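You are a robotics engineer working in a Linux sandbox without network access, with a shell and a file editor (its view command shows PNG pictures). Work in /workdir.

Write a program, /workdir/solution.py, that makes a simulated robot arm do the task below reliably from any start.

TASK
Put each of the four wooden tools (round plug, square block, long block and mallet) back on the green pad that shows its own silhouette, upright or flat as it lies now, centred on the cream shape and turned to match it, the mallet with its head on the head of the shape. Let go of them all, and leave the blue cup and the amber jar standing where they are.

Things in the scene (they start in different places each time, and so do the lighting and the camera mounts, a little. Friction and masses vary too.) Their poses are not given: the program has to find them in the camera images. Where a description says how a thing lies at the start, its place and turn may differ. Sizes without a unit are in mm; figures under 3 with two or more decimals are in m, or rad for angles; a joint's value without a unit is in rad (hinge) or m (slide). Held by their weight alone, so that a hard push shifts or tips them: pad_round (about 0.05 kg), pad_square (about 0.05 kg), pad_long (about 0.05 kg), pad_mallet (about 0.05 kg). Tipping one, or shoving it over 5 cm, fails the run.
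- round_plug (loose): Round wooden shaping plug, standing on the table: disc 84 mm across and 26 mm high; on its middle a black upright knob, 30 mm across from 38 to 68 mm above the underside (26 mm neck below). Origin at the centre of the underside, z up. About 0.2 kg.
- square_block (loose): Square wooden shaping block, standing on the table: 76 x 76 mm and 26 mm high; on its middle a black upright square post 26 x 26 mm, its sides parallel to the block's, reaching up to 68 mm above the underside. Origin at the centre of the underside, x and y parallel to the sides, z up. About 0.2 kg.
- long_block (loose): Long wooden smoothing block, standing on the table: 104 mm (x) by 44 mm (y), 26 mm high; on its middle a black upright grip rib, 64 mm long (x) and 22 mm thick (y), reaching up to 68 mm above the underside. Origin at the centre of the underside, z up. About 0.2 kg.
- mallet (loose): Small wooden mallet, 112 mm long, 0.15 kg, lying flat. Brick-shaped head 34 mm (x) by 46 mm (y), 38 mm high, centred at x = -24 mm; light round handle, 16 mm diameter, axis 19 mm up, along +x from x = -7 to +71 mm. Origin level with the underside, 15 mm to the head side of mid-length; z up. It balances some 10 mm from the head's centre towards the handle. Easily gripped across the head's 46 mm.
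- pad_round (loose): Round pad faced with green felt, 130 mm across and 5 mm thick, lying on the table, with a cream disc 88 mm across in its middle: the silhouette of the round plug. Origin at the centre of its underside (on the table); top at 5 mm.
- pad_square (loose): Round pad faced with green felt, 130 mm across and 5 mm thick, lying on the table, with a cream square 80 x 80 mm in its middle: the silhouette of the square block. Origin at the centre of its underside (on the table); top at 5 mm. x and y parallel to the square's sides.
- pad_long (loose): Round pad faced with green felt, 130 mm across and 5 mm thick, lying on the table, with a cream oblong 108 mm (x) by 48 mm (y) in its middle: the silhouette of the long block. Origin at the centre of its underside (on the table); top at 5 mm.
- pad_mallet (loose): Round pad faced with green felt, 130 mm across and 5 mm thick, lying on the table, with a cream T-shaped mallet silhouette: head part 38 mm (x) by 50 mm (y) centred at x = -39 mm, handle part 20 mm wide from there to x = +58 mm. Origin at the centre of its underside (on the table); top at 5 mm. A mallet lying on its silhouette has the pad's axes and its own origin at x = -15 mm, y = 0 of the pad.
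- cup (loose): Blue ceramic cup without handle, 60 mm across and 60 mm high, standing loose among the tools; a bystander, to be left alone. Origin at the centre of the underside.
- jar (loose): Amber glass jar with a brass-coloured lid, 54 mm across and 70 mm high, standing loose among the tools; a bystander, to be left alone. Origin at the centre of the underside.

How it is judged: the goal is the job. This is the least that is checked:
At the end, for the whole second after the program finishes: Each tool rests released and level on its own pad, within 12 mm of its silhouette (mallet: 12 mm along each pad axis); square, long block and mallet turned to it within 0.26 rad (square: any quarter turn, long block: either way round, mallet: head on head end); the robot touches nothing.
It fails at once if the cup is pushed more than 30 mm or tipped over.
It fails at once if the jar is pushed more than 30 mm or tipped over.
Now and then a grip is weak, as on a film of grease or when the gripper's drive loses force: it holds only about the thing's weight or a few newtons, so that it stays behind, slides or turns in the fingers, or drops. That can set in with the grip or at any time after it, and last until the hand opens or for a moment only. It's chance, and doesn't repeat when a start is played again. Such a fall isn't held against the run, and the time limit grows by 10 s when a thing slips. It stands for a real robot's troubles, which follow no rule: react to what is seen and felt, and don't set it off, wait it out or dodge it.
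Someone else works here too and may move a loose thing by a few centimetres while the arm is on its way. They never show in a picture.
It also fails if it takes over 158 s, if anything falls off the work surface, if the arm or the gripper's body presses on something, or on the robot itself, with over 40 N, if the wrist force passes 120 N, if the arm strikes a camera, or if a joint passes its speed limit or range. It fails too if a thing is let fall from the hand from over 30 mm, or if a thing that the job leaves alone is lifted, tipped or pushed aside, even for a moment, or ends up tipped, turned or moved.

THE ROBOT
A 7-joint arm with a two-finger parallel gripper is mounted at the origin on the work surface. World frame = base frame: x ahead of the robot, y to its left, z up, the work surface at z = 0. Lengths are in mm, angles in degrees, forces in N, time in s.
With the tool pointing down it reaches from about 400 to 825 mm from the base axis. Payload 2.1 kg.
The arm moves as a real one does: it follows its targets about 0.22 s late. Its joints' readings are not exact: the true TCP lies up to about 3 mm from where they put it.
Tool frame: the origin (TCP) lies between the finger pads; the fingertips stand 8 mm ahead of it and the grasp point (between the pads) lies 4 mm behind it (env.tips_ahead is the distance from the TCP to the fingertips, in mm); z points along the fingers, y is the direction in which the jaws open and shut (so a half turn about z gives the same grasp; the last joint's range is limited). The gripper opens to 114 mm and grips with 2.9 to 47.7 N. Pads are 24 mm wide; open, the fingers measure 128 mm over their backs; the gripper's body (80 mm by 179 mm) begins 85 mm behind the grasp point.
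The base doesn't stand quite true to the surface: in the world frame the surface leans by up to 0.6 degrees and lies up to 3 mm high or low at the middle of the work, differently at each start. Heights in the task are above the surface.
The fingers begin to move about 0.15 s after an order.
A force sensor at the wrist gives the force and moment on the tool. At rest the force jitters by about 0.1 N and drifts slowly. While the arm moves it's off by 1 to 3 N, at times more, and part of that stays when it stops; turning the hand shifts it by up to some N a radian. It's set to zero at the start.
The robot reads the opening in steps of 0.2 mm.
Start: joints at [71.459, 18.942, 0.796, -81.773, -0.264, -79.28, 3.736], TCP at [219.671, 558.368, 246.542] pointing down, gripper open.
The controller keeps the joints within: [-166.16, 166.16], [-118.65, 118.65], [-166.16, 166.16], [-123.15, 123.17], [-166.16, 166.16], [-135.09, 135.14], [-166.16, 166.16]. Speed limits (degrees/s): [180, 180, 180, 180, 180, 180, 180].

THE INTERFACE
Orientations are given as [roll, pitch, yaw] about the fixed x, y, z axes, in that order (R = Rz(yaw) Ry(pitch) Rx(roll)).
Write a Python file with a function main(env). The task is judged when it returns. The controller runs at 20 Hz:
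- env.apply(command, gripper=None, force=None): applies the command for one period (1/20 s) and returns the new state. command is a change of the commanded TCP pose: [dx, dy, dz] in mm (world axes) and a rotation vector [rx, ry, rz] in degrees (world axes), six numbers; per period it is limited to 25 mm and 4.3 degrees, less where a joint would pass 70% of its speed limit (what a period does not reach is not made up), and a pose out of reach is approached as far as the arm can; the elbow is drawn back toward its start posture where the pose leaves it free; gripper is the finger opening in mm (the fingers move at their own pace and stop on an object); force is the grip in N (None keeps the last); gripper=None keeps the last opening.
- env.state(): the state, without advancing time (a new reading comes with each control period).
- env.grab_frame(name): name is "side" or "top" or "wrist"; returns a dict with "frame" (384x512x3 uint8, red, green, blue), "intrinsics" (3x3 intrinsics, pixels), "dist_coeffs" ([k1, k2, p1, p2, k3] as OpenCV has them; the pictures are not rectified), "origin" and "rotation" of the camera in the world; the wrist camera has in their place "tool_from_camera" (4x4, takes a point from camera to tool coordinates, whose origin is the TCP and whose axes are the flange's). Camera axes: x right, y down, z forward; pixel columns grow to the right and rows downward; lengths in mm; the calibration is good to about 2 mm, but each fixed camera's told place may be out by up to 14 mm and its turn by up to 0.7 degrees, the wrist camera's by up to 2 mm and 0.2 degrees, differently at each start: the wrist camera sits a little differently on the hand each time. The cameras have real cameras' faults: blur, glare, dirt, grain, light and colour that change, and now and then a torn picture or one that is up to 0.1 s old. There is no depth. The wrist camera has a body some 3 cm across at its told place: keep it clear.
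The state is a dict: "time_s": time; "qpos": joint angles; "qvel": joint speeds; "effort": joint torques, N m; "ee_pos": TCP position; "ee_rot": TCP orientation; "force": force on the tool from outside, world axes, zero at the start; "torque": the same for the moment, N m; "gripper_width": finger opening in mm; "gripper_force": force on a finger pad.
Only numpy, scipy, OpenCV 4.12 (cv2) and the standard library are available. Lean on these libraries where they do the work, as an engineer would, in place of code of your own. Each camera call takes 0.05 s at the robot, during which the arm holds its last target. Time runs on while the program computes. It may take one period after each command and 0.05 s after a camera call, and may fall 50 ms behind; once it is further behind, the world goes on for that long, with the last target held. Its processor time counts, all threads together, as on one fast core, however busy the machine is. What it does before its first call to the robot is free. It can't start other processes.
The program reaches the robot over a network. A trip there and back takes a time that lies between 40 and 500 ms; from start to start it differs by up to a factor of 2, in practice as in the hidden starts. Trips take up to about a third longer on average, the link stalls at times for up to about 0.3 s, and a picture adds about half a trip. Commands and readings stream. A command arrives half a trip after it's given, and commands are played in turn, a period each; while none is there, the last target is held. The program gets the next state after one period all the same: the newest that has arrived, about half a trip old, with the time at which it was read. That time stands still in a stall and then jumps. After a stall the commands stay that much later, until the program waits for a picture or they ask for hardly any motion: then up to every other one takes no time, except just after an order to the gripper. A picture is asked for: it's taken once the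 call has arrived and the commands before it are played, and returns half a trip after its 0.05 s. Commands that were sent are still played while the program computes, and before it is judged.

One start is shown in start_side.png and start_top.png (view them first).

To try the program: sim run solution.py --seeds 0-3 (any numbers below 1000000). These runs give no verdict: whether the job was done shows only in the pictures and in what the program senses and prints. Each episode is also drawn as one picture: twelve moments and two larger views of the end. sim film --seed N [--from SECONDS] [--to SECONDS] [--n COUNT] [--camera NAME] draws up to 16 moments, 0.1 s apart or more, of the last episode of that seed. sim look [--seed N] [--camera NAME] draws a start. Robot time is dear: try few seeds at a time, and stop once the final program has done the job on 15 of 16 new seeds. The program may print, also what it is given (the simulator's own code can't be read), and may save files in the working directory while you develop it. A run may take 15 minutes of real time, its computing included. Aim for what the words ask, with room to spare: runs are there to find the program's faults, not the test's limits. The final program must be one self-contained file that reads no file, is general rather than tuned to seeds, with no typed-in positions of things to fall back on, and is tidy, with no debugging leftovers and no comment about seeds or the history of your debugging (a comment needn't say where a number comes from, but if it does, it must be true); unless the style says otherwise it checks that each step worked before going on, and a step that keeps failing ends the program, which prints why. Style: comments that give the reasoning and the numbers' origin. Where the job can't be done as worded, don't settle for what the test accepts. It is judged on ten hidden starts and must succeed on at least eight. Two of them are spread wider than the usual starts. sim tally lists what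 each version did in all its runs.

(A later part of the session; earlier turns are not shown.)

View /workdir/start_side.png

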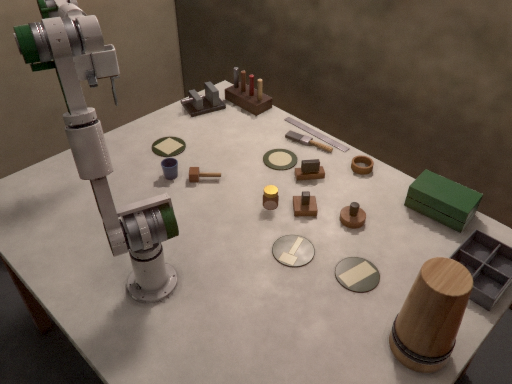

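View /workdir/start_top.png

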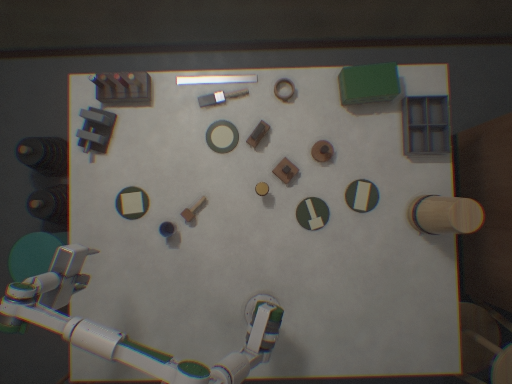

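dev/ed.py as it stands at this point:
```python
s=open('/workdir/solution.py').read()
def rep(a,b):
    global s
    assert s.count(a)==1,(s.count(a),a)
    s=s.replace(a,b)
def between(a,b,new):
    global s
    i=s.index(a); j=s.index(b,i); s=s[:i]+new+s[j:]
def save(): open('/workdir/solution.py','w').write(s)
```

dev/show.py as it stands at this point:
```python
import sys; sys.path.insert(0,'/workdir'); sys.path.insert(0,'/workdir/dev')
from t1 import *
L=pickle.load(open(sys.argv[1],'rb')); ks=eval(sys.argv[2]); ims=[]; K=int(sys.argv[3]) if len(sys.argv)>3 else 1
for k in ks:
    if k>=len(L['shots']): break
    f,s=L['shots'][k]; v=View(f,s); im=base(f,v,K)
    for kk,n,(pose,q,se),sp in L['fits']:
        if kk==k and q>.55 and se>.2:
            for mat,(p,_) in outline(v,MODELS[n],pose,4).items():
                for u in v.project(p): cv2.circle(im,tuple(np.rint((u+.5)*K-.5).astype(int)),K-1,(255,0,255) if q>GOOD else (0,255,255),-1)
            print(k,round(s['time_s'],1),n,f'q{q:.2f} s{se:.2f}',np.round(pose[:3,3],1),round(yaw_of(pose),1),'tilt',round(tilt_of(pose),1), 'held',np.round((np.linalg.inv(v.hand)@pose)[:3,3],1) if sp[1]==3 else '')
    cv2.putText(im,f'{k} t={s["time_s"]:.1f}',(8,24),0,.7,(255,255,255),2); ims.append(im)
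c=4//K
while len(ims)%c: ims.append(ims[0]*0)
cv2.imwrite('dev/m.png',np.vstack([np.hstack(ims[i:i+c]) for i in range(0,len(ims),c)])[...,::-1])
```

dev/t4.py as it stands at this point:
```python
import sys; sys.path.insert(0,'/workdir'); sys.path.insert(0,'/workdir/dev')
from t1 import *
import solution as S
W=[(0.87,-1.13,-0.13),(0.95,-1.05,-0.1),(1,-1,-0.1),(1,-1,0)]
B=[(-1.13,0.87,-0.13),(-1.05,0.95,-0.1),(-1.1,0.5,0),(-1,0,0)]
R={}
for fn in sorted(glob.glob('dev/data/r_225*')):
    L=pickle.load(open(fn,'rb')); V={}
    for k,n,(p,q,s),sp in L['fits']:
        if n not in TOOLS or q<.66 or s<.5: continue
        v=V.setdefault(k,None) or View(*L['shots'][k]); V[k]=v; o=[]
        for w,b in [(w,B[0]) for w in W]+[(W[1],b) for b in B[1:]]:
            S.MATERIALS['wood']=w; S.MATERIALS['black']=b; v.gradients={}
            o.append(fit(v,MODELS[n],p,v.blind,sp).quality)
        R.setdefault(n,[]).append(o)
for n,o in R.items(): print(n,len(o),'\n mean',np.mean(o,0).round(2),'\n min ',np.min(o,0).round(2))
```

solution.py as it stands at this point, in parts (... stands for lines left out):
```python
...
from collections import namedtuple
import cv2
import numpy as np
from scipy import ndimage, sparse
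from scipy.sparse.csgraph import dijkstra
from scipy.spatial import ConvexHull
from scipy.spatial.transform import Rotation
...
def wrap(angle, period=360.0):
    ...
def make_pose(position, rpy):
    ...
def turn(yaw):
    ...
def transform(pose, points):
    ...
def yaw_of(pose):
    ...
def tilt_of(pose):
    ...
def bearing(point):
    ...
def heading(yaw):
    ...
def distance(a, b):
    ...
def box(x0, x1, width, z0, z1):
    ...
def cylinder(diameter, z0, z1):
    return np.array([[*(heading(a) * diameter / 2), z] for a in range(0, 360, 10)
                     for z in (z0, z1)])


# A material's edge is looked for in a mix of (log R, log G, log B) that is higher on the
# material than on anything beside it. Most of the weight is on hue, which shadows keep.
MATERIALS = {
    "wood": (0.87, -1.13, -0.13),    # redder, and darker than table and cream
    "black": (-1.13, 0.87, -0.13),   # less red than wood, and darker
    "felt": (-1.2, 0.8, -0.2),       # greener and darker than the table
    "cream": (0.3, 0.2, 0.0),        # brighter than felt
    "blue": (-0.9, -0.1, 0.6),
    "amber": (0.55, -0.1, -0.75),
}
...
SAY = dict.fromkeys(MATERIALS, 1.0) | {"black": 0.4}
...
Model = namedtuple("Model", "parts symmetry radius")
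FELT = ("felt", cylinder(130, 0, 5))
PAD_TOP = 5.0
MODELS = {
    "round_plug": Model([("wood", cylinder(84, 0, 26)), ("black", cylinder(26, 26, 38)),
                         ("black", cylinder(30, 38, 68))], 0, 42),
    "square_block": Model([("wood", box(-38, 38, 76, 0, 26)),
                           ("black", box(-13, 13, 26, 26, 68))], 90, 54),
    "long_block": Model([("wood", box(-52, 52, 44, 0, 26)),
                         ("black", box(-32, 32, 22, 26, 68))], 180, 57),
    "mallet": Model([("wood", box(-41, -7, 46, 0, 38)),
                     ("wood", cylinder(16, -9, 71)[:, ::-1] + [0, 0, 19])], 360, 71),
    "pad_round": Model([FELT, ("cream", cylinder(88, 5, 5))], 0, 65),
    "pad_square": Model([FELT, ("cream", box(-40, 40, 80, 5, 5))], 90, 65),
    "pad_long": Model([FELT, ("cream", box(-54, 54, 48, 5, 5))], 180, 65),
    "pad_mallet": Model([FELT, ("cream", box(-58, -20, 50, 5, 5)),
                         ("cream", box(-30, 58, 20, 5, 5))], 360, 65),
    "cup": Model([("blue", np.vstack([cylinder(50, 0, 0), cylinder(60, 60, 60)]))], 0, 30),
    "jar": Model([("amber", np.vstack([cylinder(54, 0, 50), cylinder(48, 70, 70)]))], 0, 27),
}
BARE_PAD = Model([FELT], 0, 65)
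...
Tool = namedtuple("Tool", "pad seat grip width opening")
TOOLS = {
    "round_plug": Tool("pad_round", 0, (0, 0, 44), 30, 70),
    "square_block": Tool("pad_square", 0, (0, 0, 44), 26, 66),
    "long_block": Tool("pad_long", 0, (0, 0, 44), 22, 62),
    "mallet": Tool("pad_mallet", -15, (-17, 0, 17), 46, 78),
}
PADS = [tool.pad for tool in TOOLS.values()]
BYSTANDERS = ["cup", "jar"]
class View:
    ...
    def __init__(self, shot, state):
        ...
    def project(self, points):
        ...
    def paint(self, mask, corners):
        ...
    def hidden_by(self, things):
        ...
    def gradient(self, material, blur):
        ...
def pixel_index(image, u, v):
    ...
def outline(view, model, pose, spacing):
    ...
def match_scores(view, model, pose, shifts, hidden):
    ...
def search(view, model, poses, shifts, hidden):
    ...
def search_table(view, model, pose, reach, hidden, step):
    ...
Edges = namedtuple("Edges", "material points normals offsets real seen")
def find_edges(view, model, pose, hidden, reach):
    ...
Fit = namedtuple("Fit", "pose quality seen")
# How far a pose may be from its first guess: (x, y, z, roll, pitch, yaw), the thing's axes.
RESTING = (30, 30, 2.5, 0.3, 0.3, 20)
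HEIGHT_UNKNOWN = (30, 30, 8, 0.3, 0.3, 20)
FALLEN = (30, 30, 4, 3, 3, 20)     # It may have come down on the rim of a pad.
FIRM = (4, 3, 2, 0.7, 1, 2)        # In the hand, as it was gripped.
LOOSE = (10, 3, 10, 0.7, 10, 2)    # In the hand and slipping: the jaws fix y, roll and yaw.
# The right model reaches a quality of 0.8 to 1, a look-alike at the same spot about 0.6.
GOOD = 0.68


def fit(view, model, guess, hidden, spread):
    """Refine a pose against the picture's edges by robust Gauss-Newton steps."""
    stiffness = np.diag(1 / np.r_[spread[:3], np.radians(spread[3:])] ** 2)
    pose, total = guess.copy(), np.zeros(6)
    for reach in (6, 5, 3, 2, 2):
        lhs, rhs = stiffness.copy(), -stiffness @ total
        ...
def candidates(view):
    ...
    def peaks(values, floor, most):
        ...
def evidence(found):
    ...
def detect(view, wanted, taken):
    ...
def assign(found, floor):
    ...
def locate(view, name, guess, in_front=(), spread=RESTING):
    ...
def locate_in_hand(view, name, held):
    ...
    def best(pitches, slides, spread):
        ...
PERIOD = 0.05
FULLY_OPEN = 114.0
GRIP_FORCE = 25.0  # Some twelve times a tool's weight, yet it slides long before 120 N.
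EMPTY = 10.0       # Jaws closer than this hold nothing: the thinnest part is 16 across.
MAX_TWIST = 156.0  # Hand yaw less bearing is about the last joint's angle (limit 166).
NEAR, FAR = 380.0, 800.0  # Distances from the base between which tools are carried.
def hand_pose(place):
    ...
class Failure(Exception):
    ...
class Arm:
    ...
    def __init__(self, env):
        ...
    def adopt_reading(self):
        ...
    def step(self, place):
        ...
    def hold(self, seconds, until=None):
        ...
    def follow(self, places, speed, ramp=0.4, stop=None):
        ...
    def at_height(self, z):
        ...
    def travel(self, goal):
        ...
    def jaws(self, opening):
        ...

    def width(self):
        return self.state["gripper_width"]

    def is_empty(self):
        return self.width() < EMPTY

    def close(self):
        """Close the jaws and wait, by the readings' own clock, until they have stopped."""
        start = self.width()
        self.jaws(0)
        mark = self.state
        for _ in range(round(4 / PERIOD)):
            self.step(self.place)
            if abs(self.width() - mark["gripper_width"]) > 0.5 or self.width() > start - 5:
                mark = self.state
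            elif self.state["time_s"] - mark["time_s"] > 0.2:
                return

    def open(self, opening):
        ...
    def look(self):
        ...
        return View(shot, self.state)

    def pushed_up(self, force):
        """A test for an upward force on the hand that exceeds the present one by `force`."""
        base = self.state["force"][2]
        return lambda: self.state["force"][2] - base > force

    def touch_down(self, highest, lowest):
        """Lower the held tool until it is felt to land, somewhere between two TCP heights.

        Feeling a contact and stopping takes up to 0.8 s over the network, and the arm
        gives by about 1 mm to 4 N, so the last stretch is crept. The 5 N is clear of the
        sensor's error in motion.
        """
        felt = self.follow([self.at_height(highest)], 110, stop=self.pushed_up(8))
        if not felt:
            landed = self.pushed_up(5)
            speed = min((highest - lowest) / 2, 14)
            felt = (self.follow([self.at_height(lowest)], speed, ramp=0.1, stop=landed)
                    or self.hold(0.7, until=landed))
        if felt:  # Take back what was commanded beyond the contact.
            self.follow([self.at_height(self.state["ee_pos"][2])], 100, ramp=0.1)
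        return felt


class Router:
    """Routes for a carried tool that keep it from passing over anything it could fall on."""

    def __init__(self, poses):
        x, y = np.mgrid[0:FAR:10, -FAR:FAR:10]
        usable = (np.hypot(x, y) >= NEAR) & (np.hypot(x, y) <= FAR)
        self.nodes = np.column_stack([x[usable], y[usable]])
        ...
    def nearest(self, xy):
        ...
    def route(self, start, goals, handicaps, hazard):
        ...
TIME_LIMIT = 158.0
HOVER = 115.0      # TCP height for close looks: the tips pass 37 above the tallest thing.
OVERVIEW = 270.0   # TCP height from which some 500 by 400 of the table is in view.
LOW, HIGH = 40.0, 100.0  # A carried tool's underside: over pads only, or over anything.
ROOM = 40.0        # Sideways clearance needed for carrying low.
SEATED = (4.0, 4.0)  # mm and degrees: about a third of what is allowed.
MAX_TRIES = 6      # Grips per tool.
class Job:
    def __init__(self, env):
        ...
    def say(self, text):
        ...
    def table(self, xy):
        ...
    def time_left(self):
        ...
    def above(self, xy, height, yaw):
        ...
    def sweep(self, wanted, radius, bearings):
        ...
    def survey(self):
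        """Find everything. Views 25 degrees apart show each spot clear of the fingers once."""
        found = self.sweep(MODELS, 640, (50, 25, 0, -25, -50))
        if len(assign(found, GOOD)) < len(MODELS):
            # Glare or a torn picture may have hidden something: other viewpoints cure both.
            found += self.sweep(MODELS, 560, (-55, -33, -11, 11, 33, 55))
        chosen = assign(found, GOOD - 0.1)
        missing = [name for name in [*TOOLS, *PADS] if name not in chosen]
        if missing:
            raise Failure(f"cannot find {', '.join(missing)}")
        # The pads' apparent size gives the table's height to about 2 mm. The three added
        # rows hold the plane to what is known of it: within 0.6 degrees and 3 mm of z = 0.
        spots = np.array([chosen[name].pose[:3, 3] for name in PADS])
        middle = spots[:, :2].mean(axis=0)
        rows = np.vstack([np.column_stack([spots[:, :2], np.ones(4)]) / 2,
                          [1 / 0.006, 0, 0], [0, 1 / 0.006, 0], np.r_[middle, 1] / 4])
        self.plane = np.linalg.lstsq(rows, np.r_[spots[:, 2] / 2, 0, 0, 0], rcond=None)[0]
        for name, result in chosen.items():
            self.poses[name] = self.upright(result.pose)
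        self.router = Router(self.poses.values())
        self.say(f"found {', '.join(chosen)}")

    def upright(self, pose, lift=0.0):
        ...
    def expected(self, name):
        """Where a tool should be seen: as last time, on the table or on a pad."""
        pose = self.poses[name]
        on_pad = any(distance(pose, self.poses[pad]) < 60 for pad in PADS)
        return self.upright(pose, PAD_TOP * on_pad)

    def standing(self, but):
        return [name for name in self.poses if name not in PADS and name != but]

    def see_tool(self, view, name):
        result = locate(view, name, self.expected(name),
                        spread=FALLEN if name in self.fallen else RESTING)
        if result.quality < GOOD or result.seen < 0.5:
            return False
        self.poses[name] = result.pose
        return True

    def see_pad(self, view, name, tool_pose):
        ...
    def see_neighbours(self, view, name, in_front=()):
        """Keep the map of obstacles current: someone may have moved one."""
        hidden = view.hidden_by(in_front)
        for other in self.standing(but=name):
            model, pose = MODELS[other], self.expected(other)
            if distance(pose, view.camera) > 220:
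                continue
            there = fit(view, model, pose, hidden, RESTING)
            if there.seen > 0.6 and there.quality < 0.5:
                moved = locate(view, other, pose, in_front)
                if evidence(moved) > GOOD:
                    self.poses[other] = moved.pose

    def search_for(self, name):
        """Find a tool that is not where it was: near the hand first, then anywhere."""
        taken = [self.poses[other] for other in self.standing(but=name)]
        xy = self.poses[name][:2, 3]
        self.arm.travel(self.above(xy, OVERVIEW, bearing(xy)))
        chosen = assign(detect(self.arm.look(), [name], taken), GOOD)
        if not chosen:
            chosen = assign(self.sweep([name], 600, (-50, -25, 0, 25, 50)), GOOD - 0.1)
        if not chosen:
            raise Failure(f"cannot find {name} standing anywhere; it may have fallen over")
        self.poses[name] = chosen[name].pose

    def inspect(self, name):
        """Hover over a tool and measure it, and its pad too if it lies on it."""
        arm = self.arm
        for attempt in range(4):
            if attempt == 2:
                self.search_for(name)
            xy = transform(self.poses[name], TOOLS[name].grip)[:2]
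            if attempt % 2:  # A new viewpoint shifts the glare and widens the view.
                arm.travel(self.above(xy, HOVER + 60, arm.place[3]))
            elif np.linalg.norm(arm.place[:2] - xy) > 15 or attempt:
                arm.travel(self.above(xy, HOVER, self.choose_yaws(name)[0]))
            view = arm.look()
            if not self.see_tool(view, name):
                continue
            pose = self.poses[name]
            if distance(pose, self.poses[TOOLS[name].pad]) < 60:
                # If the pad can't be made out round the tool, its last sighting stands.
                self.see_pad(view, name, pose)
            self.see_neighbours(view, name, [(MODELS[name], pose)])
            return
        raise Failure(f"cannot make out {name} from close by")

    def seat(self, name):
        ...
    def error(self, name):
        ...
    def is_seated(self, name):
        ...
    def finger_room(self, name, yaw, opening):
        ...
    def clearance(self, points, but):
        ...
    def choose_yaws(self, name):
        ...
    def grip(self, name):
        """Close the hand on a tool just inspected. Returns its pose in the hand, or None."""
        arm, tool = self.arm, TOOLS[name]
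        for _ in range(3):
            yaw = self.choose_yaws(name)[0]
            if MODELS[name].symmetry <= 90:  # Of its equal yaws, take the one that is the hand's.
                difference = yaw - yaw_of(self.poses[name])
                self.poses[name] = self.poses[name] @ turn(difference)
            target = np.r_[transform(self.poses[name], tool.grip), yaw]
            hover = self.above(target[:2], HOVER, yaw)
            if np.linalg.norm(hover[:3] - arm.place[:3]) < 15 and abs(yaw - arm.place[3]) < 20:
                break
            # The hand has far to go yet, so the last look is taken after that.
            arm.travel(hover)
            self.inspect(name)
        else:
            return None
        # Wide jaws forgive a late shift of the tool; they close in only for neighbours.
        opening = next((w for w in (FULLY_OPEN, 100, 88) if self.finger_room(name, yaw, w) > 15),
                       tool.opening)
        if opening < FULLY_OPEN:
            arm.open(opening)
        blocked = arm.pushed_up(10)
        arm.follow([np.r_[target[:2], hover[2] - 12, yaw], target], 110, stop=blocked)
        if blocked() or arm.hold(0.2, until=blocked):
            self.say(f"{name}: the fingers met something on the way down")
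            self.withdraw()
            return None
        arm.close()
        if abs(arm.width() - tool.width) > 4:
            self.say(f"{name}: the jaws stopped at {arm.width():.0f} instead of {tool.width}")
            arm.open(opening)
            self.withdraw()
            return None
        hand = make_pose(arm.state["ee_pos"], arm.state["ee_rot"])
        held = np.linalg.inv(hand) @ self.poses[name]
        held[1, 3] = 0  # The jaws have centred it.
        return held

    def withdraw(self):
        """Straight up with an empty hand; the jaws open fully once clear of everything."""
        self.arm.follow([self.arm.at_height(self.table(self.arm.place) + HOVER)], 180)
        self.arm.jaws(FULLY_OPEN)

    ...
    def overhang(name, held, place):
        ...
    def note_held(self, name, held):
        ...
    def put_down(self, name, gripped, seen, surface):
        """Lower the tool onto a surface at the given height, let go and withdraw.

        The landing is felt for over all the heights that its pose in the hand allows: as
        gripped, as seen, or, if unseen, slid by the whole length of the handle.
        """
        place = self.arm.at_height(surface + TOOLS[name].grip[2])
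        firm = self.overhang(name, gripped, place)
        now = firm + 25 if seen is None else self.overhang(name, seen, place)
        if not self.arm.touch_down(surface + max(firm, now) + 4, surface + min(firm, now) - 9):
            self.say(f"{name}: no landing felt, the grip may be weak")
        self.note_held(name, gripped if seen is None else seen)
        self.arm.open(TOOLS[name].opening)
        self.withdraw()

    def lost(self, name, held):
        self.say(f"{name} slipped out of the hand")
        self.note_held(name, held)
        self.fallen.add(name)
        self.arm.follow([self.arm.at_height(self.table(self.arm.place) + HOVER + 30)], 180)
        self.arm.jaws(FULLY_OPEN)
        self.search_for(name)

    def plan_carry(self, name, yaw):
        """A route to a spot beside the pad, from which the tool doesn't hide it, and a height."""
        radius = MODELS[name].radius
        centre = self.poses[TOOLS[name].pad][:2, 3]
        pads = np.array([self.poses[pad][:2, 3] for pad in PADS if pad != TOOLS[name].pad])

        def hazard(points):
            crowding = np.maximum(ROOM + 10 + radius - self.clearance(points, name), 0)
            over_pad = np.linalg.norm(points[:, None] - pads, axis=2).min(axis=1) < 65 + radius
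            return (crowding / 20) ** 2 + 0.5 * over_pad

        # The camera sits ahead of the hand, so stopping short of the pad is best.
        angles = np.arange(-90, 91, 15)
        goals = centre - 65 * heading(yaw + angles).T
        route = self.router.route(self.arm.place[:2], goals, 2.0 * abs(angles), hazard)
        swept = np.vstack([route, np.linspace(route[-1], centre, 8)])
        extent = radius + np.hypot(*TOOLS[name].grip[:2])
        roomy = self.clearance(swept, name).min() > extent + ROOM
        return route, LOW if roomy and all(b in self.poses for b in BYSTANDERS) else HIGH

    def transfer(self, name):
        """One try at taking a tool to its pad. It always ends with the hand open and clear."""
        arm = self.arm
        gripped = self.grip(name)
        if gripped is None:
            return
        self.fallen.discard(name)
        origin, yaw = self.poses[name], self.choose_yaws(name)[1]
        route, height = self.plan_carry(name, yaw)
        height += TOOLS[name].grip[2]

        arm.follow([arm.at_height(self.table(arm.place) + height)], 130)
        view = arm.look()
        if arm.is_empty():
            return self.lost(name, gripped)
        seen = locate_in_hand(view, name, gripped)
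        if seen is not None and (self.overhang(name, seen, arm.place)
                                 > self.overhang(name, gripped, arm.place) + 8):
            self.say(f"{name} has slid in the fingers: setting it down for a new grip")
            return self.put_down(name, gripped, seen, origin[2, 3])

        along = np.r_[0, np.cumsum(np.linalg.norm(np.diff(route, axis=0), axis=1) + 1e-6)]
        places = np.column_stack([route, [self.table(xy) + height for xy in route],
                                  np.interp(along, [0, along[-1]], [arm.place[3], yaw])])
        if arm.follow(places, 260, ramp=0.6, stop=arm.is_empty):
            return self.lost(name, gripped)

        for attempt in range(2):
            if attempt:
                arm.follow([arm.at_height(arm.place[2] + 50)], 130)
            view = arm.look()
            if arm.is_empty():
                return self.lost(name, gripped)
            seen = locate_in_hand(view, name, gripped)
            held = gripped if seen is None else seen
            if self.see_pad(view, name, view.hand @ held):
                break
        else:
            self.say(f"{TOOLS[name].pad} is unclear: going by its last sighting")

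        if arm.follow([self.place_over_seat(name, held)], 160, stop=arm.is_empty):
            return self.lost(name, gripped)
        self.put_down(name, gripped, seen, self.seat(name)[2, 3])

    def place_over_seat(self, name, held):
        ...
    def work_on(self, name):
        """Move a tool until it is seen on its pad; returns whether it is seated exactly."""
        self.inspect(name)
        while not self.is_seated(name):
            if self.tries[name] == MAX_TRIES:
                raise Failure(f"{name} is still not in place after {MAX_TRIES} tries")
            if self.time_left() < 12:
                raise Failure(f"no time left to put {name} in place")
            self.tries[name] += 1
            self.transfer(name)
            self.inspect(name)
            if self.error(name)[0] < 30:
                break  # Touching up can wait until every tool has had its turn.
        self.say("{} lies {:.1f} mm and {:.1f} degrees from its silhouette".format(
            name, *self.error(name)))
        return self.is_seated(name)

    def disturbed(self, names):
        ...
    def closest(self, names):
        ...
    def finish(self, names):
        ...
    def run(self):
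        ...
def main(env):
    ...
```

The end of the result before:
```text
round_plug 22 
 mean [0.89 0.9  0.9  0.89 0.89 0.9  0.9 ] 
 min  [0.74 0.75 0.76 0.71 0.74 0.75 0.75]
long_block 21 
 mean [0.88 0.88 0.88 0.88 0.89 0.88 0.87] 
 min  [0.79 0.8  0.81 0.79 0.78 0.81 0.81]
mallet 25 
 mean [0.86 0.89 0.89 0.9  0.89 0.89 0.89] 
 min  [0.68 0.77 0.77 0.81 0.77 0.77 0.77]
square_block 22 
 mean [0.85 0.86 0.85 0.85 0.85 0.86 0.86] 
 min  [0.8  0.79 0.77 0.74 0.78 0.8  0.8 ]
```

```bash
cd /workdir; python3 - <<'E'
import sys; sys.path.insert(0,'dev')
from ed import *
rep('''"wood": (0.87, -1.13, -0.13),    # redder, and darker than table and cream''','''"wood": (0.98, -1.02, -0.1),     # redder than table, cream and felt''')
rep('''GOOD = 0.68
''','''GOOD = 0.68
FAIR = 0.58  # Accepted only after several viewpoints have given nothing better.
''')
s_=None
rep("chosen = assign(found, GOOD - 0.1)","chosen = assign(found, FAIR)")
rep("(-50, -25, 0, 25, 50)), GOOD - 0.1)","(-50, -25, 0, 25, 50)), FAIR)")
rep('''    def see_tool(self, view, name):''','''    def see_tool(self, view, name, needed=GOOD):''')
rep("if result.quality < GOOD or result.seen < 0.5:","if result.quality < needed or result.seen < 0.5:")
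rep('''                if evidence(moved) > GOOD:''','''                if evidence(moved) > max(there.quality + 0.2, 0.45):''')
between('''            xy = transform(self.poses[name], TOOLS[name].grip)[:2]
            if attempt % 2''','''            pose = self.poses[name]
            if distance(pose, self.poses[TOOLS''','''            # Every other look is from higher up, which shifts the glare and widens the view.
            xy = transform(self.poses[name], TOOLS[name].grip)[:2]
            place = self.above(xy, HOVER + 60 * (attempt % 2), self.choose_yaws(name)[0])
            if np.linalg.norm(arm.place[:3] - place[:3]) > 15:
                arm.travel(place)
            view = arm.look()
            if not self.see_tool(view, name, GOOD if attempt < 2 else FAIR):
                continue
''')
rep('''    def close(self):''','''    def is_weak(self):
        return self.state["gripper_force"] < GRIP_FORCE / 2

    def close(self):''')
between('    def touch_down','class Router','''    def lower(self, z, stop):
        """Go straight down to `z`; returns True if `stop` cut the move short.

        Feeling a contact and stopping takes up to 0.8 s over the network, and the arm gives
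        by only about 1 mm to 4.5 N. The fingertips could meet the top of a handle anywhere
        in the last 32 mm (it may have moved, or just fallen), so those are taken slowly.
        """
        if self.place[2] > z + 32 and self.follow([self.at_height(z + 32)], 140, 0.3, stop):
            return True
        return self.place[2] > z and self.follow([self.at_height(z)], 28, 0.1, stop)

    def ease_off(self):
        """Take back what was commanded beyond the height at which the hand is."""
        self.follow([self.at_height(self.state["ee_pos"][2])], 150, ramp=0.1)

    def touch_down(self, highest, lowest):
        """Lower the held tool until it is felt to land, somewhere between two TCP heights.

        The thresholds are clear of the force sensor's error in quick and in slow motion.
        """
        bumped = self.pushed_up(8)
        felt = self.lower(highest, stop=lambda: bumped() or self.is_empty())
        if not felt:
            landed = self.pushed_up(5)

            def done():
                return landed() or bumped() or self.is_empty()

            speed = min((highest - lowest) / 2, 14)
            felt = self.follow([self.at_height(lowest)], speed, 0.1, done) or self.hold(0.7, done)
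        if felt:
            self.ease_off()
        return felt


''')
between('''        arm.follow([np.r_[target[:2], hover[2] - 12''','''            self.say(f"{name}: the fingers met''','''        arm.follow([np.r_[target[:2], hover[2] - 12, yaw]], 110, ramp=0.2)
        if arm.lower(target[2], stop=blocked) or arm.hold(0.2, until=blocked):
            arm.ease_off()
''')
rep('''        if abs(arm.width() - tool.width) > 4:
            self.say(f"{name}: the jaws stopped at {arm.width():.0f} instead of {tool.width}")
''','''        if abs(arm.width() - tool.width) > 3 or arm.is_weak():
            self.say(f"{name}: bad grip, {arm.width():.0f} mm wide (should be {tool.width}), "
                     f"{arm.state['gripper_force']:.0f} N")
''')
rep('''        if not self.arm.touch_down(surface + max(firm, now) + 4, surface + min(firm, now) - 9):
            self.say(f"{name}: no landing felt, the grip may be weak")
''','''        felt = self.arm.touch_down(surface + max(firm, now) + 2, surface + min(firm, now) - 10)
        if self.arm.is_empty():
            return self.lost(name, gripped)
        if not felt:
            self.say(f"{name}: no landing felt, the grip may be weak")
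''')
between('    def lost(','    def plan_carry','''    def lost(self, name, held):
        """The tool fell about where the hand is now; the next inspection finds just where."""
        self.say(f"{name} slipped out of the hand")
        self.note_held(name, held)
        self.fallen.add(name)
        self.withdraw()

''')
rep('''        self.arm.follow([self.arm.at_height(self.table(self.arm.place) + HOVER)], 180)
''','''        clear = max(self.table(self.arm.place) + HOVER, self.arm.place[2])
        self.arm.follow([self.arm.at_height(clear)], 180)
''')
rep('''        arm.follow([arm.at_height(self.table(arm.place) + height)], 130)
        view = arm.look()
        if arm.is_empty():
            return self.lost(name, gripped)
        seen = locate_in_hand(view, name, gripped)
        if seen is not None and (self.overhang(name, seen, arm.place)
                                 > self.overhang(name, gripped, arm.place) + 8):
            self.say(f"{name} has slid in the fingers: setting it down for a new grip")
''','''        weakened = arm.follow([arm.at_height(self.table(arm.place) + height)], 130, stop=arm.is_weak)
        view = arm.look()
        if arm.is_empty():
            return self.lost(name, gripped)
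        seen = locate_in_hand(view, name, gripped)
        slid = seen is not None and (self.overhang(name, seen, arm.place)
                                     > self.overhang(name, gripped, arm.place) + 8)
        if weakened or slid or arm.is_weak():
            self.say(f"{name} is held weakly or has slid: setting it down for a new grip")
''')
rep('''            if self.time_left() < 12:
                raise Failure(f"no time left to put {name} in place")
''','''            if self.time_left() < 22 and np.all(np.less(self.error(name), 10)):
                raise Failure("{} is {:.1f} mm and {:.1f} degrees off, with no time left for "
                              "another grip".format(name, *self.error(name)))
''')
save()
E
python3 -c "
import pickle,numpy as np,glob
for fn in sorted(glob.glob('dev/data/r_225*')):
    L=pickle.load(open(fn,'rb')); o=[]
    for f,s in L['shots']:
        p=[p for p,t in L['steps'] if t['time_s']<s['time_s']-.1][-1]
        o.append((round(float(np.linalg.norm(p[:3]-s['ee_pos'])),1),round(float(abs(s['qvel']).max()),1)))
    print(o)
"; python3 dev/mk.py; sim run dev/run.py --seeds 20-23
```

```text
[(3.9, 2.0), (1.3, 2.9), (1.1, 3.3), (1.1, 3.1), (1.0, 4.3), (1.8, 1.3), (0.6, 0.2), (0.5, 2.2), (0.5, 0.3), (0.4, 2.1), (0.4, 0.6), (0.7, 1.9), (0.7, 0.2), (2.9, 4.3), (2.8, 0.5), (0.6, 0.2), (0.6, 0.1), (0.6, 1.4), (0.5, 0.1), (1.5, 1.0), (1.9, 0.2), (0.3, 0.2), (0.6, 0.0), (1.3, 5.6), (1.4, 0.5), (0.7, 2.8), (0.3, 3.3), (1.3, 2.5), (0.9, 1.7)]
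[(4.0, 1.9), (1.3, 3.1), (0.4, 4.0), (0.7, 3.8), (0.6, 4.0), (1.9, 3.2), (1.1, 0.7), (1.1, 4.4), (1.1, 0.2), (0.4, 1.1), (0.5, 0.3), (0.4, 2.6), (0.3, 0.4), (1.2, 3.2), (1.2, 1.5), (0.4, 0.4), (0.8, 1.4), (0.3, 0.1), (0.4, 5.5), (0.4, 1.6), (0.8, 2.0), (0.9, 0.2), (0.5, 2.7), (0.9, 3.1), (0.3, 3.8)]
[(2.8, 1.8), (1.2, 1.5), (0.3, 2.9), (0.7, 3.5), (0.6, 3.2), (1.7, 1.4), (0.5, 0.3), (0.9, 1.2), (0.8, 0.1), (0.3, 0.3), (0.5, 0.1), (1.0, 1.2), (0.9, 0.2), (0.8, 2.1), (0.8, 0.4), (0.5, 1.3), (0.5, 0.2), (2.3, 1.8), (1.8, 0.2), (1.6, 4.4), (1.5, 0.6), (1.6, 3.9), (0.5, 4.6), (1.0, 3.7)]
seed 20: ran (105.49 s, 3.42 s of it while the program computed)
  peaks (forces smoothed over 0.04 s; joint_speed as a share of its limit): {'wrist_N': 15.27, 'joint_speed': 0.52}; upsets: ['round_plug was moved 26 mm at 11.9 s']
  printed:
      10.9 s  found pad_round, jar, pad_long, pad_square, square_block, mallet, round_plug, pad_mallet, long_block, cup
      13.0 s    [round_plug moved 24 view 5]
      18.3 s    [carry round_plug h=100.0 twist -28->-2 w=29.4]
                [touch True below top 7.2 of 12.6]
      29.3 s  round_plug lies 1.0 mm and 0.0 degrees from its silhouette
      34.8 s    [carry square_block h=40.0 twist 34->28 w=25.9]
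                [touch True below top 5.3 of 12.3]
      46.7 s  square_block lies 1.3 mm and 0.1 degrees from its silhouette
      52.4 s    [carry long_block h=100.0 twist 57->-59 w=21.9]
                [touch True below top 10.2 of 13.3]
      64.4 s  long_block lies 4.3 mm and 1.6 degrees from its silhouette
      71.3 s    [carry mallet h=40.0 twist -9->10 w=45.9]
                [touch True below top 5.7 of 12.2]
      81.3 s  mallet lies 0.6 mm and 0.2 degrees from its silhouette
      88.0 s    [carry long_block h=40.0 twist -62->-60 w=21.9]
                [touch True below top 7.6 of 15.2]
      97.1 s  long_block lies 0.4 mm and 0.0 degrees from its silhouette
     104.1 s  all four tools are on their pads
    /workdir/dev/data/r_225813700.pkl
seed 21: ran (100.85 s, 2.81 s of it while the program computed)
  peaks (forces smoothed over 0.04 s; joint_speed as a share of its limit): {'wrist_N': 13.79, 'joint_speed': 0.46}
  printed:
      10.4 s  found pad_round, pad_square, pad_mallet, pad_long, round_plug, jar, long_block, mallet, square_block, cup
      16.8 s    [carry square_block h=100.0 twist 25->23 w=25.9]
                [touch True below top 6.5 of 12.3]
      29.6 s  square_block lies 0.2 mm and 0.2 degrees from its silhouette
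      35.1 s  mallet: bad grip, 46 mm wide (should be 46), 6 N
      41.4 s    [carry mallet h=100.0 twist 18->-41 w=45.9]
                [touch True below top 4.4 of 12.5]
      52.5 s  mallet lies 0.7 mm and 0.3 degrees from its silhouette
      58.0 s    [carry round_plug h=100.0 twist 6->-3 w=29.6]
      59.6 s  round_plug slipped out of the hand
      64.5 s    [carry round_plug h=100.0 twist 5->-3 w=29.4]
                [touch True below top 7.3 of 12.4]
      77.1 s  round_plug lies 1.3 mm and 0.0 degrees from its silhouette
      82.9 s    [carry long_block h=40.0 twist -55->44 w=21.9]
                [touch True below top 9.3 of 12.4]
      93.7 s  long_block lies 1.4 mm and 0.5 degrees from its silhouette
      99.1 s  all four tools are on their pads
    /workdir/dev/data/r_225836831.pkl
seed 22: ran (88.68 s, 2.08 s of it while the program computed)
  peaks (forces smoothed over 0.04 s; joint_speed as a share of its limit): {'wrist_N': 14.27, 'joint_speed': 0.47}
  printed:
      10.4 s  found pad_round, pad_square, round_plug, jar, pad_long, mallet, pad_mallet, square_block, long_block, cup
      16.0 s    [carry round_plug h=40.0 twist 6->1 w=29.4]
                [touch True below top 7.2 of 12.5]
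      26.8 s  round_plug lies 0.8 mm and 0.0 degrees from its silhouette
      32.8 s    [carry mallet h=100.0 twist 49->-15 w=45.9]
                [touch True below top 5.8 of 12.7]
      43.8 s  mallet lies 0.4 mm and 0.0 degrees from its silhouette
      49.9 s    [carry long_block h=100.0 twist -86->-43 w=21.9]
                [touch True below top 8.7 of 13.4]
      61.2 s  long_block lies 0.8 mm and 0.4 degrees from its silhouette
      68.0 s    [carry square_block h=100.0 twist -8->-4 w=25.9]
      73.7 s    [pad_square moved 40 view 19]
                [touch True below top 5.6 of 12.1]
      80.3 s  square_block lies 0.9 mm and 1.4 degrees from its silhouette
      87.2 s  all four tools are on their pads
    /workdir/dev/data/r_225785280.pkl
seed 23: ran (117.32 s, 3.57 s of it while the program computed)
  peaks (forces smoothed over 0.04 s; joint_speed as a share of its limit): {'wrist_N': 15.53, 'joint_speed': 0.43}; upsets: ['round_plug was moved 27 mm at 12.4 s']
  printed:
      11.3 s  found pad_square, pad_long, pad_mallet, jar, round_plug, square_block, pad_round, long_block, mallet, cup
      13.6 s    [round_plug moved 29 view 5]
      18.6 s    [carry round_plug h=100.0 twist 6->4 w=29.4]
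                [touch True below top 6.9 of 12.2]
      31.8 s  round_plug lies 1.1 mm and 0.0 degrees from its silhouette
      37.7 s    [carry mallet h=100.0 twist 49->52 w=45.9]
                [touch True below top 5.4 of 12.1]
      51.0 s  mallet lies 4.5 mm and 1.2 degrees from its silhouette
      57.5 s    [carry long_block h=100.0 twist -4->5 w=21.9]
                [touch True below top 8.3 of 14.8]
      68.8 s  long_block lies 0.2 mm and 0.1 degrees from its silhouette
      77.8 s    [carry square_block h=100.0 twist 68->-12 w=25.9]
                [touch True below top 6.6 of 12.4]
      90.5 s  square_block lies 0.4 mm and 0.1 degrees from its silhouette
      97.8 s    [carry mallet h=100.0 twist 60->52 w=46.6]
                [touch True below top 5.4 of 12.3]
     108.6 s  mallet lies 1.6 mm and 0.9 degrees from its silhouette
     115.8 s  all four tools are on their pads
    /workdir/dev/data/r_225848003.pkl
seed 20 drawn, picture: /workdir/pics/film_13_20.png
seed 21 drawn, picture: /workdir/pics/film_13_21.png
seed 22 drawn, picture: /workdir/pics/film_13_22.png
seed 23 drawn, picture: /workdir/pics/film_13_23.png
4 run
```

```bash
cd /workdir; python3 dev/show.py dev/data/r_225785280.pkl "[0,1,2,17,18,19,20,21]" 1 ; cp dev/m.png dev/m1.png; python3 -c "
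import pickle,numpy as np
L=pickle.load(open('dev/data/r_225785280.pkl','rb'))
for k,n,(p,q,s),sp in L['fits']:
    if n=='pad_square': print(k,p[:3,3].round(1),round(q,2),round(s,2))
"; python3 dev/show.py dev/data/r_225813700.pkl "range(14,18)" 1;  cp dev/m.png dev/m2.png; python3 dev/show.py dev/data/r_225848003.pkl "range(10,14)" 1; python3 -c "
import cv2,numpy as np
cv2.imwrite('dev/m.png',np.vstack([cv2.imread(f'dev/{n}.png') for n in ('m1','m2','m')]))"
```

View /workdir/dev/m.png

```text
0 1.9 pad_long q0.96 s1.00 [337.3 338.3  -5.8] 2.2 tilt 0.0 held 
0 1.9 mallet q0.87 s0.82 [621.4 168.6  -8.6] 64.5 tilt 0.0 held 
0 1.9 long_block q0.90 s1.00 [520.2 277.7 -13.6] 121.9 tilt 0.1 held 
0 1.9 jar q0.98 s1.00 [480.2 385.8 -11.8] -2.8 tilt 0.1 held 
1 4.0 pad_round q0.64 s1.00 [709.1  77.   -7.7] -1.5 tilt 0.0 held 
1 4.0 pad_square q0.98 s1.00 [709.   78.   -5.3] 1.4 tilt 0.0 held 
1 4.0 pad_mallet q0.99 s0.90 [498.6  84.1  -4.9] -2.9 tilt 0.0 held 
1 4.0 mallet q0.93 s1.00 [617.1 168.5  -8.9] 63.6 tilt 0.0 held 
2 6.3 pad_round q0.99 s1.00 [ 644.4 -170.7   -3.6] 0.2 tilt 0.0 held 
2 6.3 cup q0.94 s0.64 [ 425.3 -163.8   -5. ] 5.5 tilt 0.0 held 
17 64.4 square_block q0.89 s1.00 [ 279.4 -338.9   -5.3] 31.3 tilt 0.2 held 
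18 69.9 square_block q0.83 s0.67 [ 277.4 -340.2   97. ] -58.6 tilt 0.6 held [-0.1  2.2 43.9]
19 73.7 square_block q0.78 s0.67 [649.7  58.2  95.5] 1.6 tilt 0.9 held [ 0.2  2.2 43.6]
19 73.7 pad_square q0.98 s0.69 [671.7  92.5  -5.5] 2.0 tilt 0.0 held 
20 80.3 square_block q0.89 s1.00 [672.6  92.7  -2.7] 2.2 tilt 0.1 held 
20 80.3 pad_square q0.96 s0.56 [671.7  92.6  -5.8] 90.9 tilt 0.0 held 
21 82.3 mallet q0.89 s1.00 [4.818e+02 8.590e+01 4.000e-01] -2.6 tilt 0.0 held 
21 82.3 pad_mallet q0.97 s0.46 [496.2  84.9  -4.7] -2.6 tilt 0.0 held 
0 [336.9 337.9  -7.1] 0.49 1.0
1 [709.   78.   -5.3] 0.98 1.0
19 [671.7  92.5  -5.5] 0.98 0.69
20 [671.7  92.6  -5.8] 0.96 0.56
14 48.7 long_block q0.93 s1.00 [537.2 118.6  -7. ] 69.4 tilt 0.3 held 
14 48.7 cup q0.97 s0.65 [611.1 208.5  -3.6] -3.5 tilt 0.1 held 
15 54.4 long_block q0.83 s0.54 [537.6 115.6  99.6] 69.7 tilt 1.0 held [-2.5  2.1 44.9]
16 57.0 long_block q0.85 s0.53 [347.5 318.8  99.5] -15.7 tilt 1.6 held [-2.1  2.3 43.8]
16 57.0 pad_long q0.98 s0.85 [363.2 380.4  -2.9] 164.0 tilt 0.1 held 
17 64.4 long_block q0.87 s1.00 [367.5 380.7   0.6] -16.4 tilt 0.2 held 
17 64.4 pad_long q0.98 s0.49 [363.3 381.4  -3.9] 165.2 tilt 0.1 held 
17 64.4 square_block q0.88 s0.22 [533.  385.3   3.6] 61.3 tilt 0.0 held 
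10 33.8 mallet q0.82 s1.00 [467.5 255.1  -1.6] 76.4 tilt 0.0 held 
10 33.8 round_plug q0.97 s0.59 [631.5 233.4   6.6] 21.4 tilt 0.0 held 
10 33.8 cup q0.75 s1.00 [449.7 136.2  -1.1] 2.3 tilt 0.1 held 
11 39.7 mallet q0.85 s0.76 [469.  256.8 103.4] 76.8 tilt 0.2 held [18.1  1.9 15.9]
12 43.7 mallet q0.85 s0.75 [ 327.9 -216.6  103.1] 16.7 tilt 0.4 held [18.1  2.  15.6]
12 43.7 pad_mallet q0.98 s0.67 [ 322.2 -276.8    4.1] 16.4 tilt 0.1 held 
13 51.0 mallet q0.86 s1.00 [ 308.9 -283.3    5.9] 15.2 tilt 0.0 held 
13 51.0 pad_mallet q0.98 s0.69 [ 323.  -274.6    4. ] 16.4 tilt 0.1 held
```

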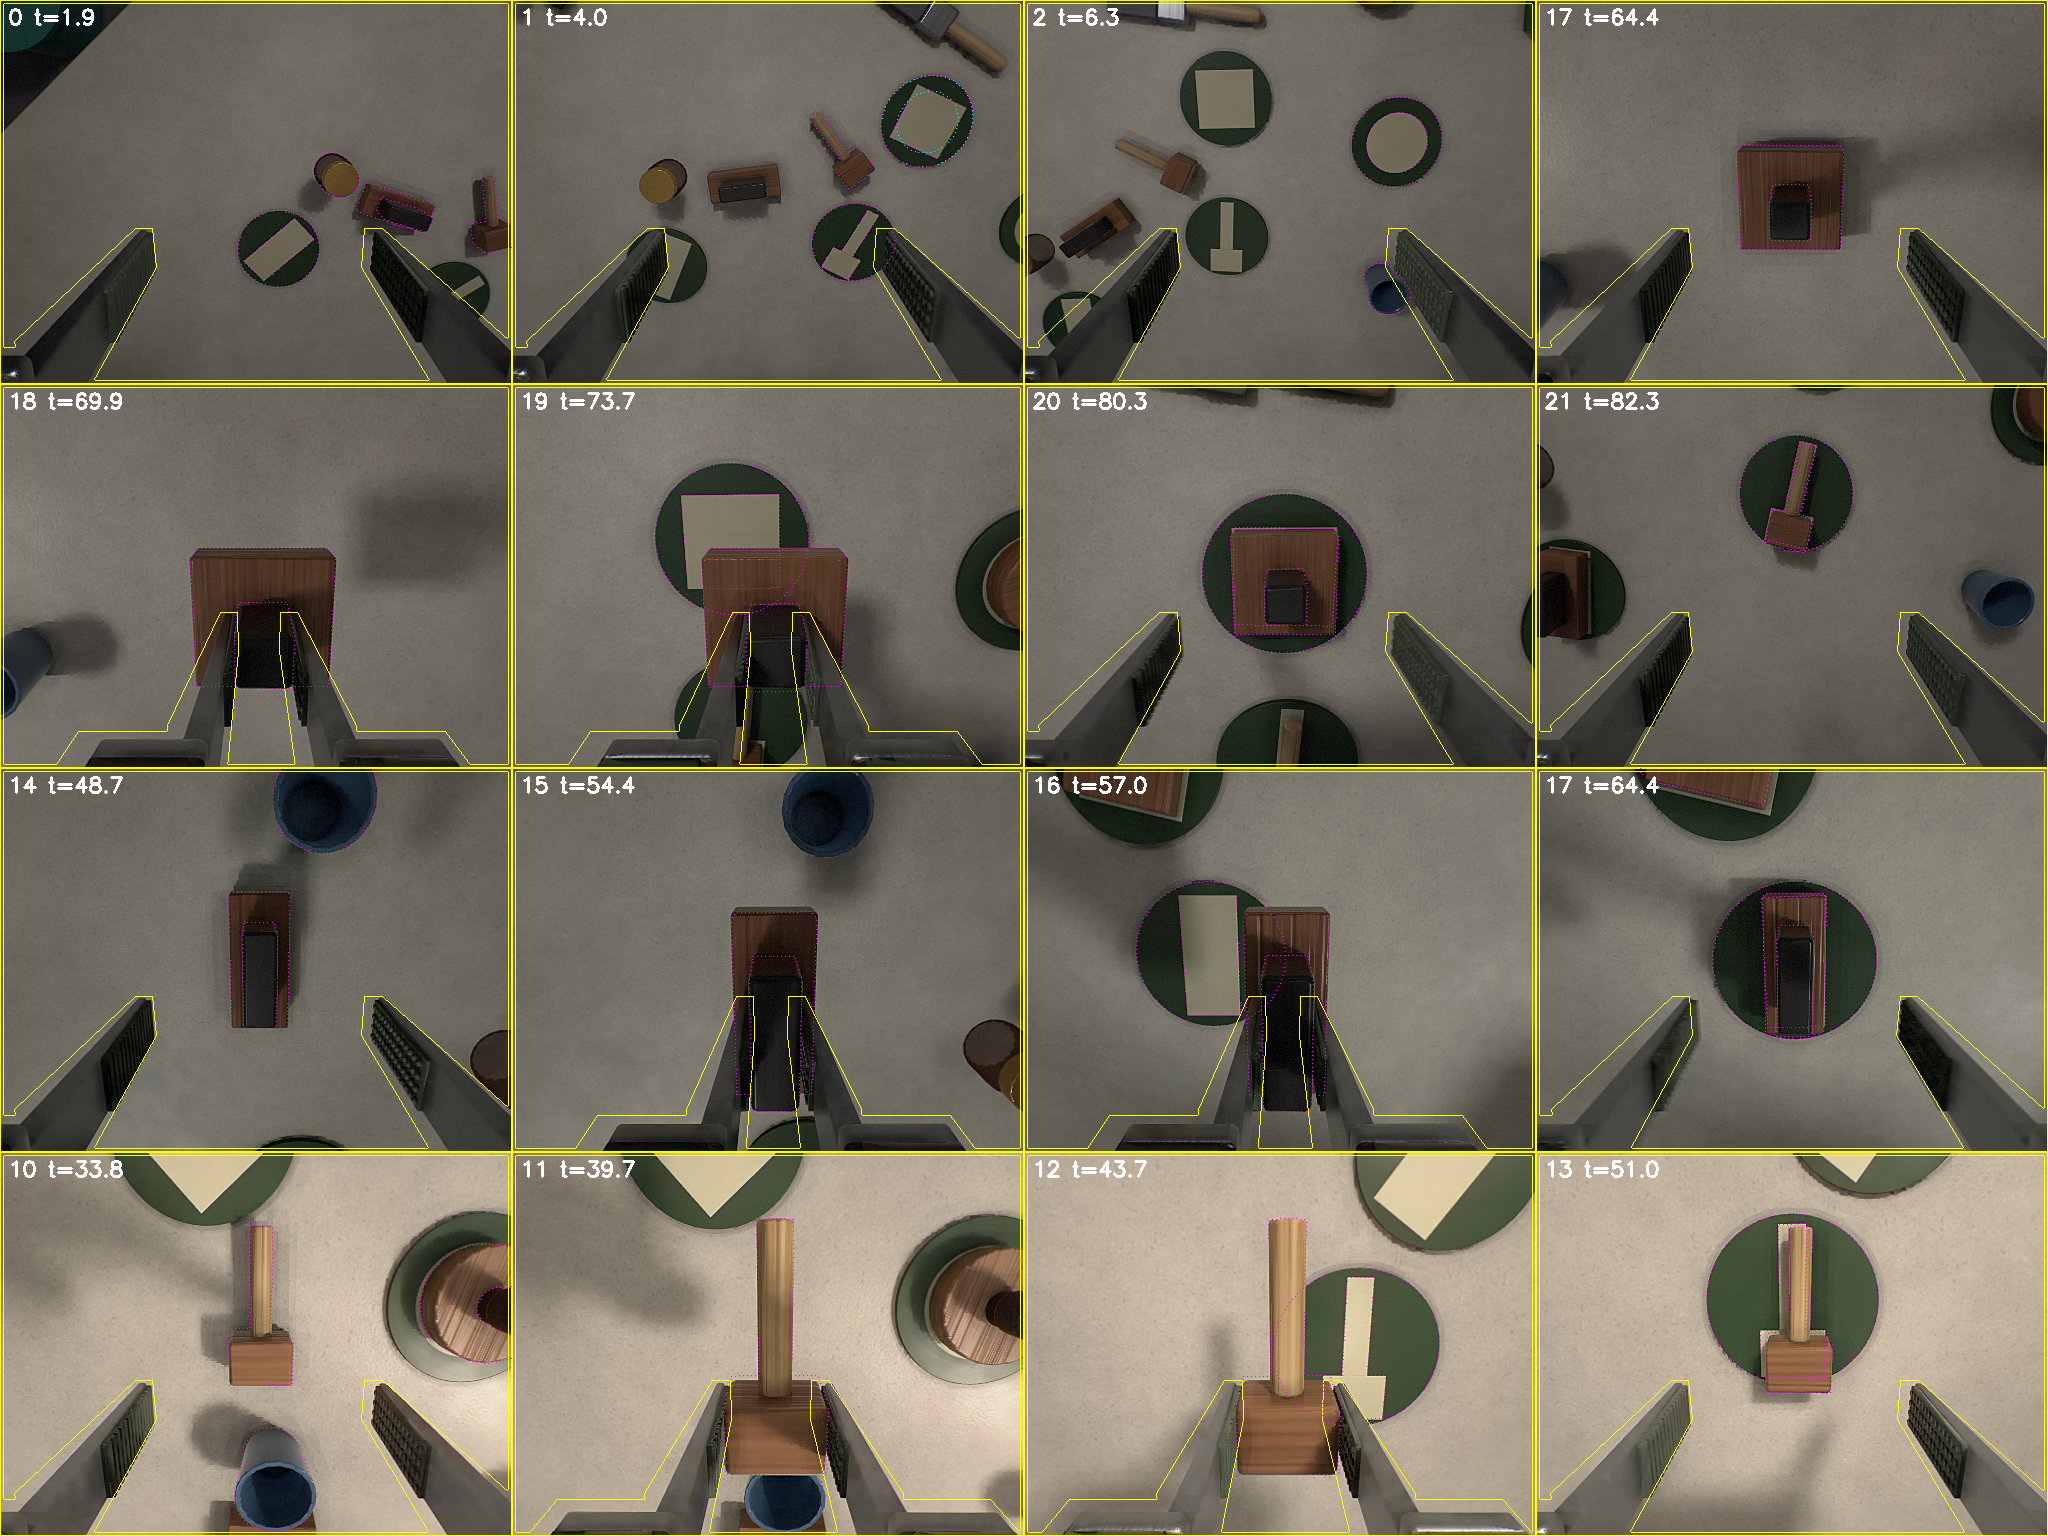

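```bash
cd /workdir; sim film --seed 22 --from 8 --to 76 --n 16 --camera top; python3 -c "
import sys; sys.path.insert(0,'.')
from solution import *
import pickle
L=pickle.load(open('dev/data/r_225785280.pkl','rb'))
for k,(f,s) in enumerate(L['shots']):
    v=View(f,s); r=locate(v,'pad_square',make_pose([690,85,-5],[0,0,0]))
    print(k,round(s['time_s'],1),s['ee_pos'].round(),(r.pose[:3,3].round(),round(r.quality,2),round(r.seen,2)) if r.quality>.7 else '')
print(min((np.hypot(*(s['ee_pos'][:2]-[709,78])),s['ee_pos'][2],s['time_s']) for p,s in L['steps'] if s['ee_pos'][2]<100 and s['time_s']<73))
"
```

```text
picture: /workdir/pics/part_0_22.png
0 1.9 [415. 490. 375.] 
1 4.0 [581. 271. 369.] (array([709.,  78.,  -5.]), np.float64(0.98), np.float64(1.0))
2 6.3 [640.  -1. 370.] (array([706.,  76.,  -6.]), np.float64(0.98), np.float64(1.0))
3 8.4 [ 581. -271.  370.] (array([703.,  77.,  -5.]), np.float64(0.98), np.float64(0.55))
4 10.4 [ 411. -490.  370.] 
5 12.4 [ 542. -441.  113.] 
6 17.5 [ 541. -436.   80.] 
7 20.0 [ 579. -171.   80.] 
8 26.8 [ 642. -167.  111.] (array([699.,  77.,  -5.]), np.float64(0.81), np.float64(0.14))
9 29.1 [609. 149. 111.] (array([708.,  79.,  -6.]), np.float64(0.98), np.float64(0.83))
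10 34.8 [609. 159. 112.] (array([675.,  93.,  -6.]), np.float64(0.93), np.float64(0.81))
11 37.0 [430.  90. 113.] 
12 43.8 [464.  89. 110.] 
13 46.2 [521. 278. 110.] 
14 52.0 [514. 284. 139.] 
15 54.2 [290. 290. 139.] 
16 61.2 [334. 343. 109.] 
17 64.4 [ 277. -340.  111.] 
18 69.9 [ 279. -339.  141.] 
19 73.7 [650.  60. 139.] (array([672.,  93.,  -6.]), np.float64(0.7), np.float64(0.98))
20 80.3 [671.  95. 110.] 
21 82.3 [441.  79. 265.] (array([674.,  86.,  -5.]), np.float64(0.79), np.float64(0.05))
22 84.4 [305. 311. 264.] 
23 87.2 [ 606. -157.  266.] (array([670.,  92.,  -6.]), np.float64(0.83), np.float64(0.81))
(np.float64(123.01528536426581), np.float64(8.92558319211929), 32.4333)
```

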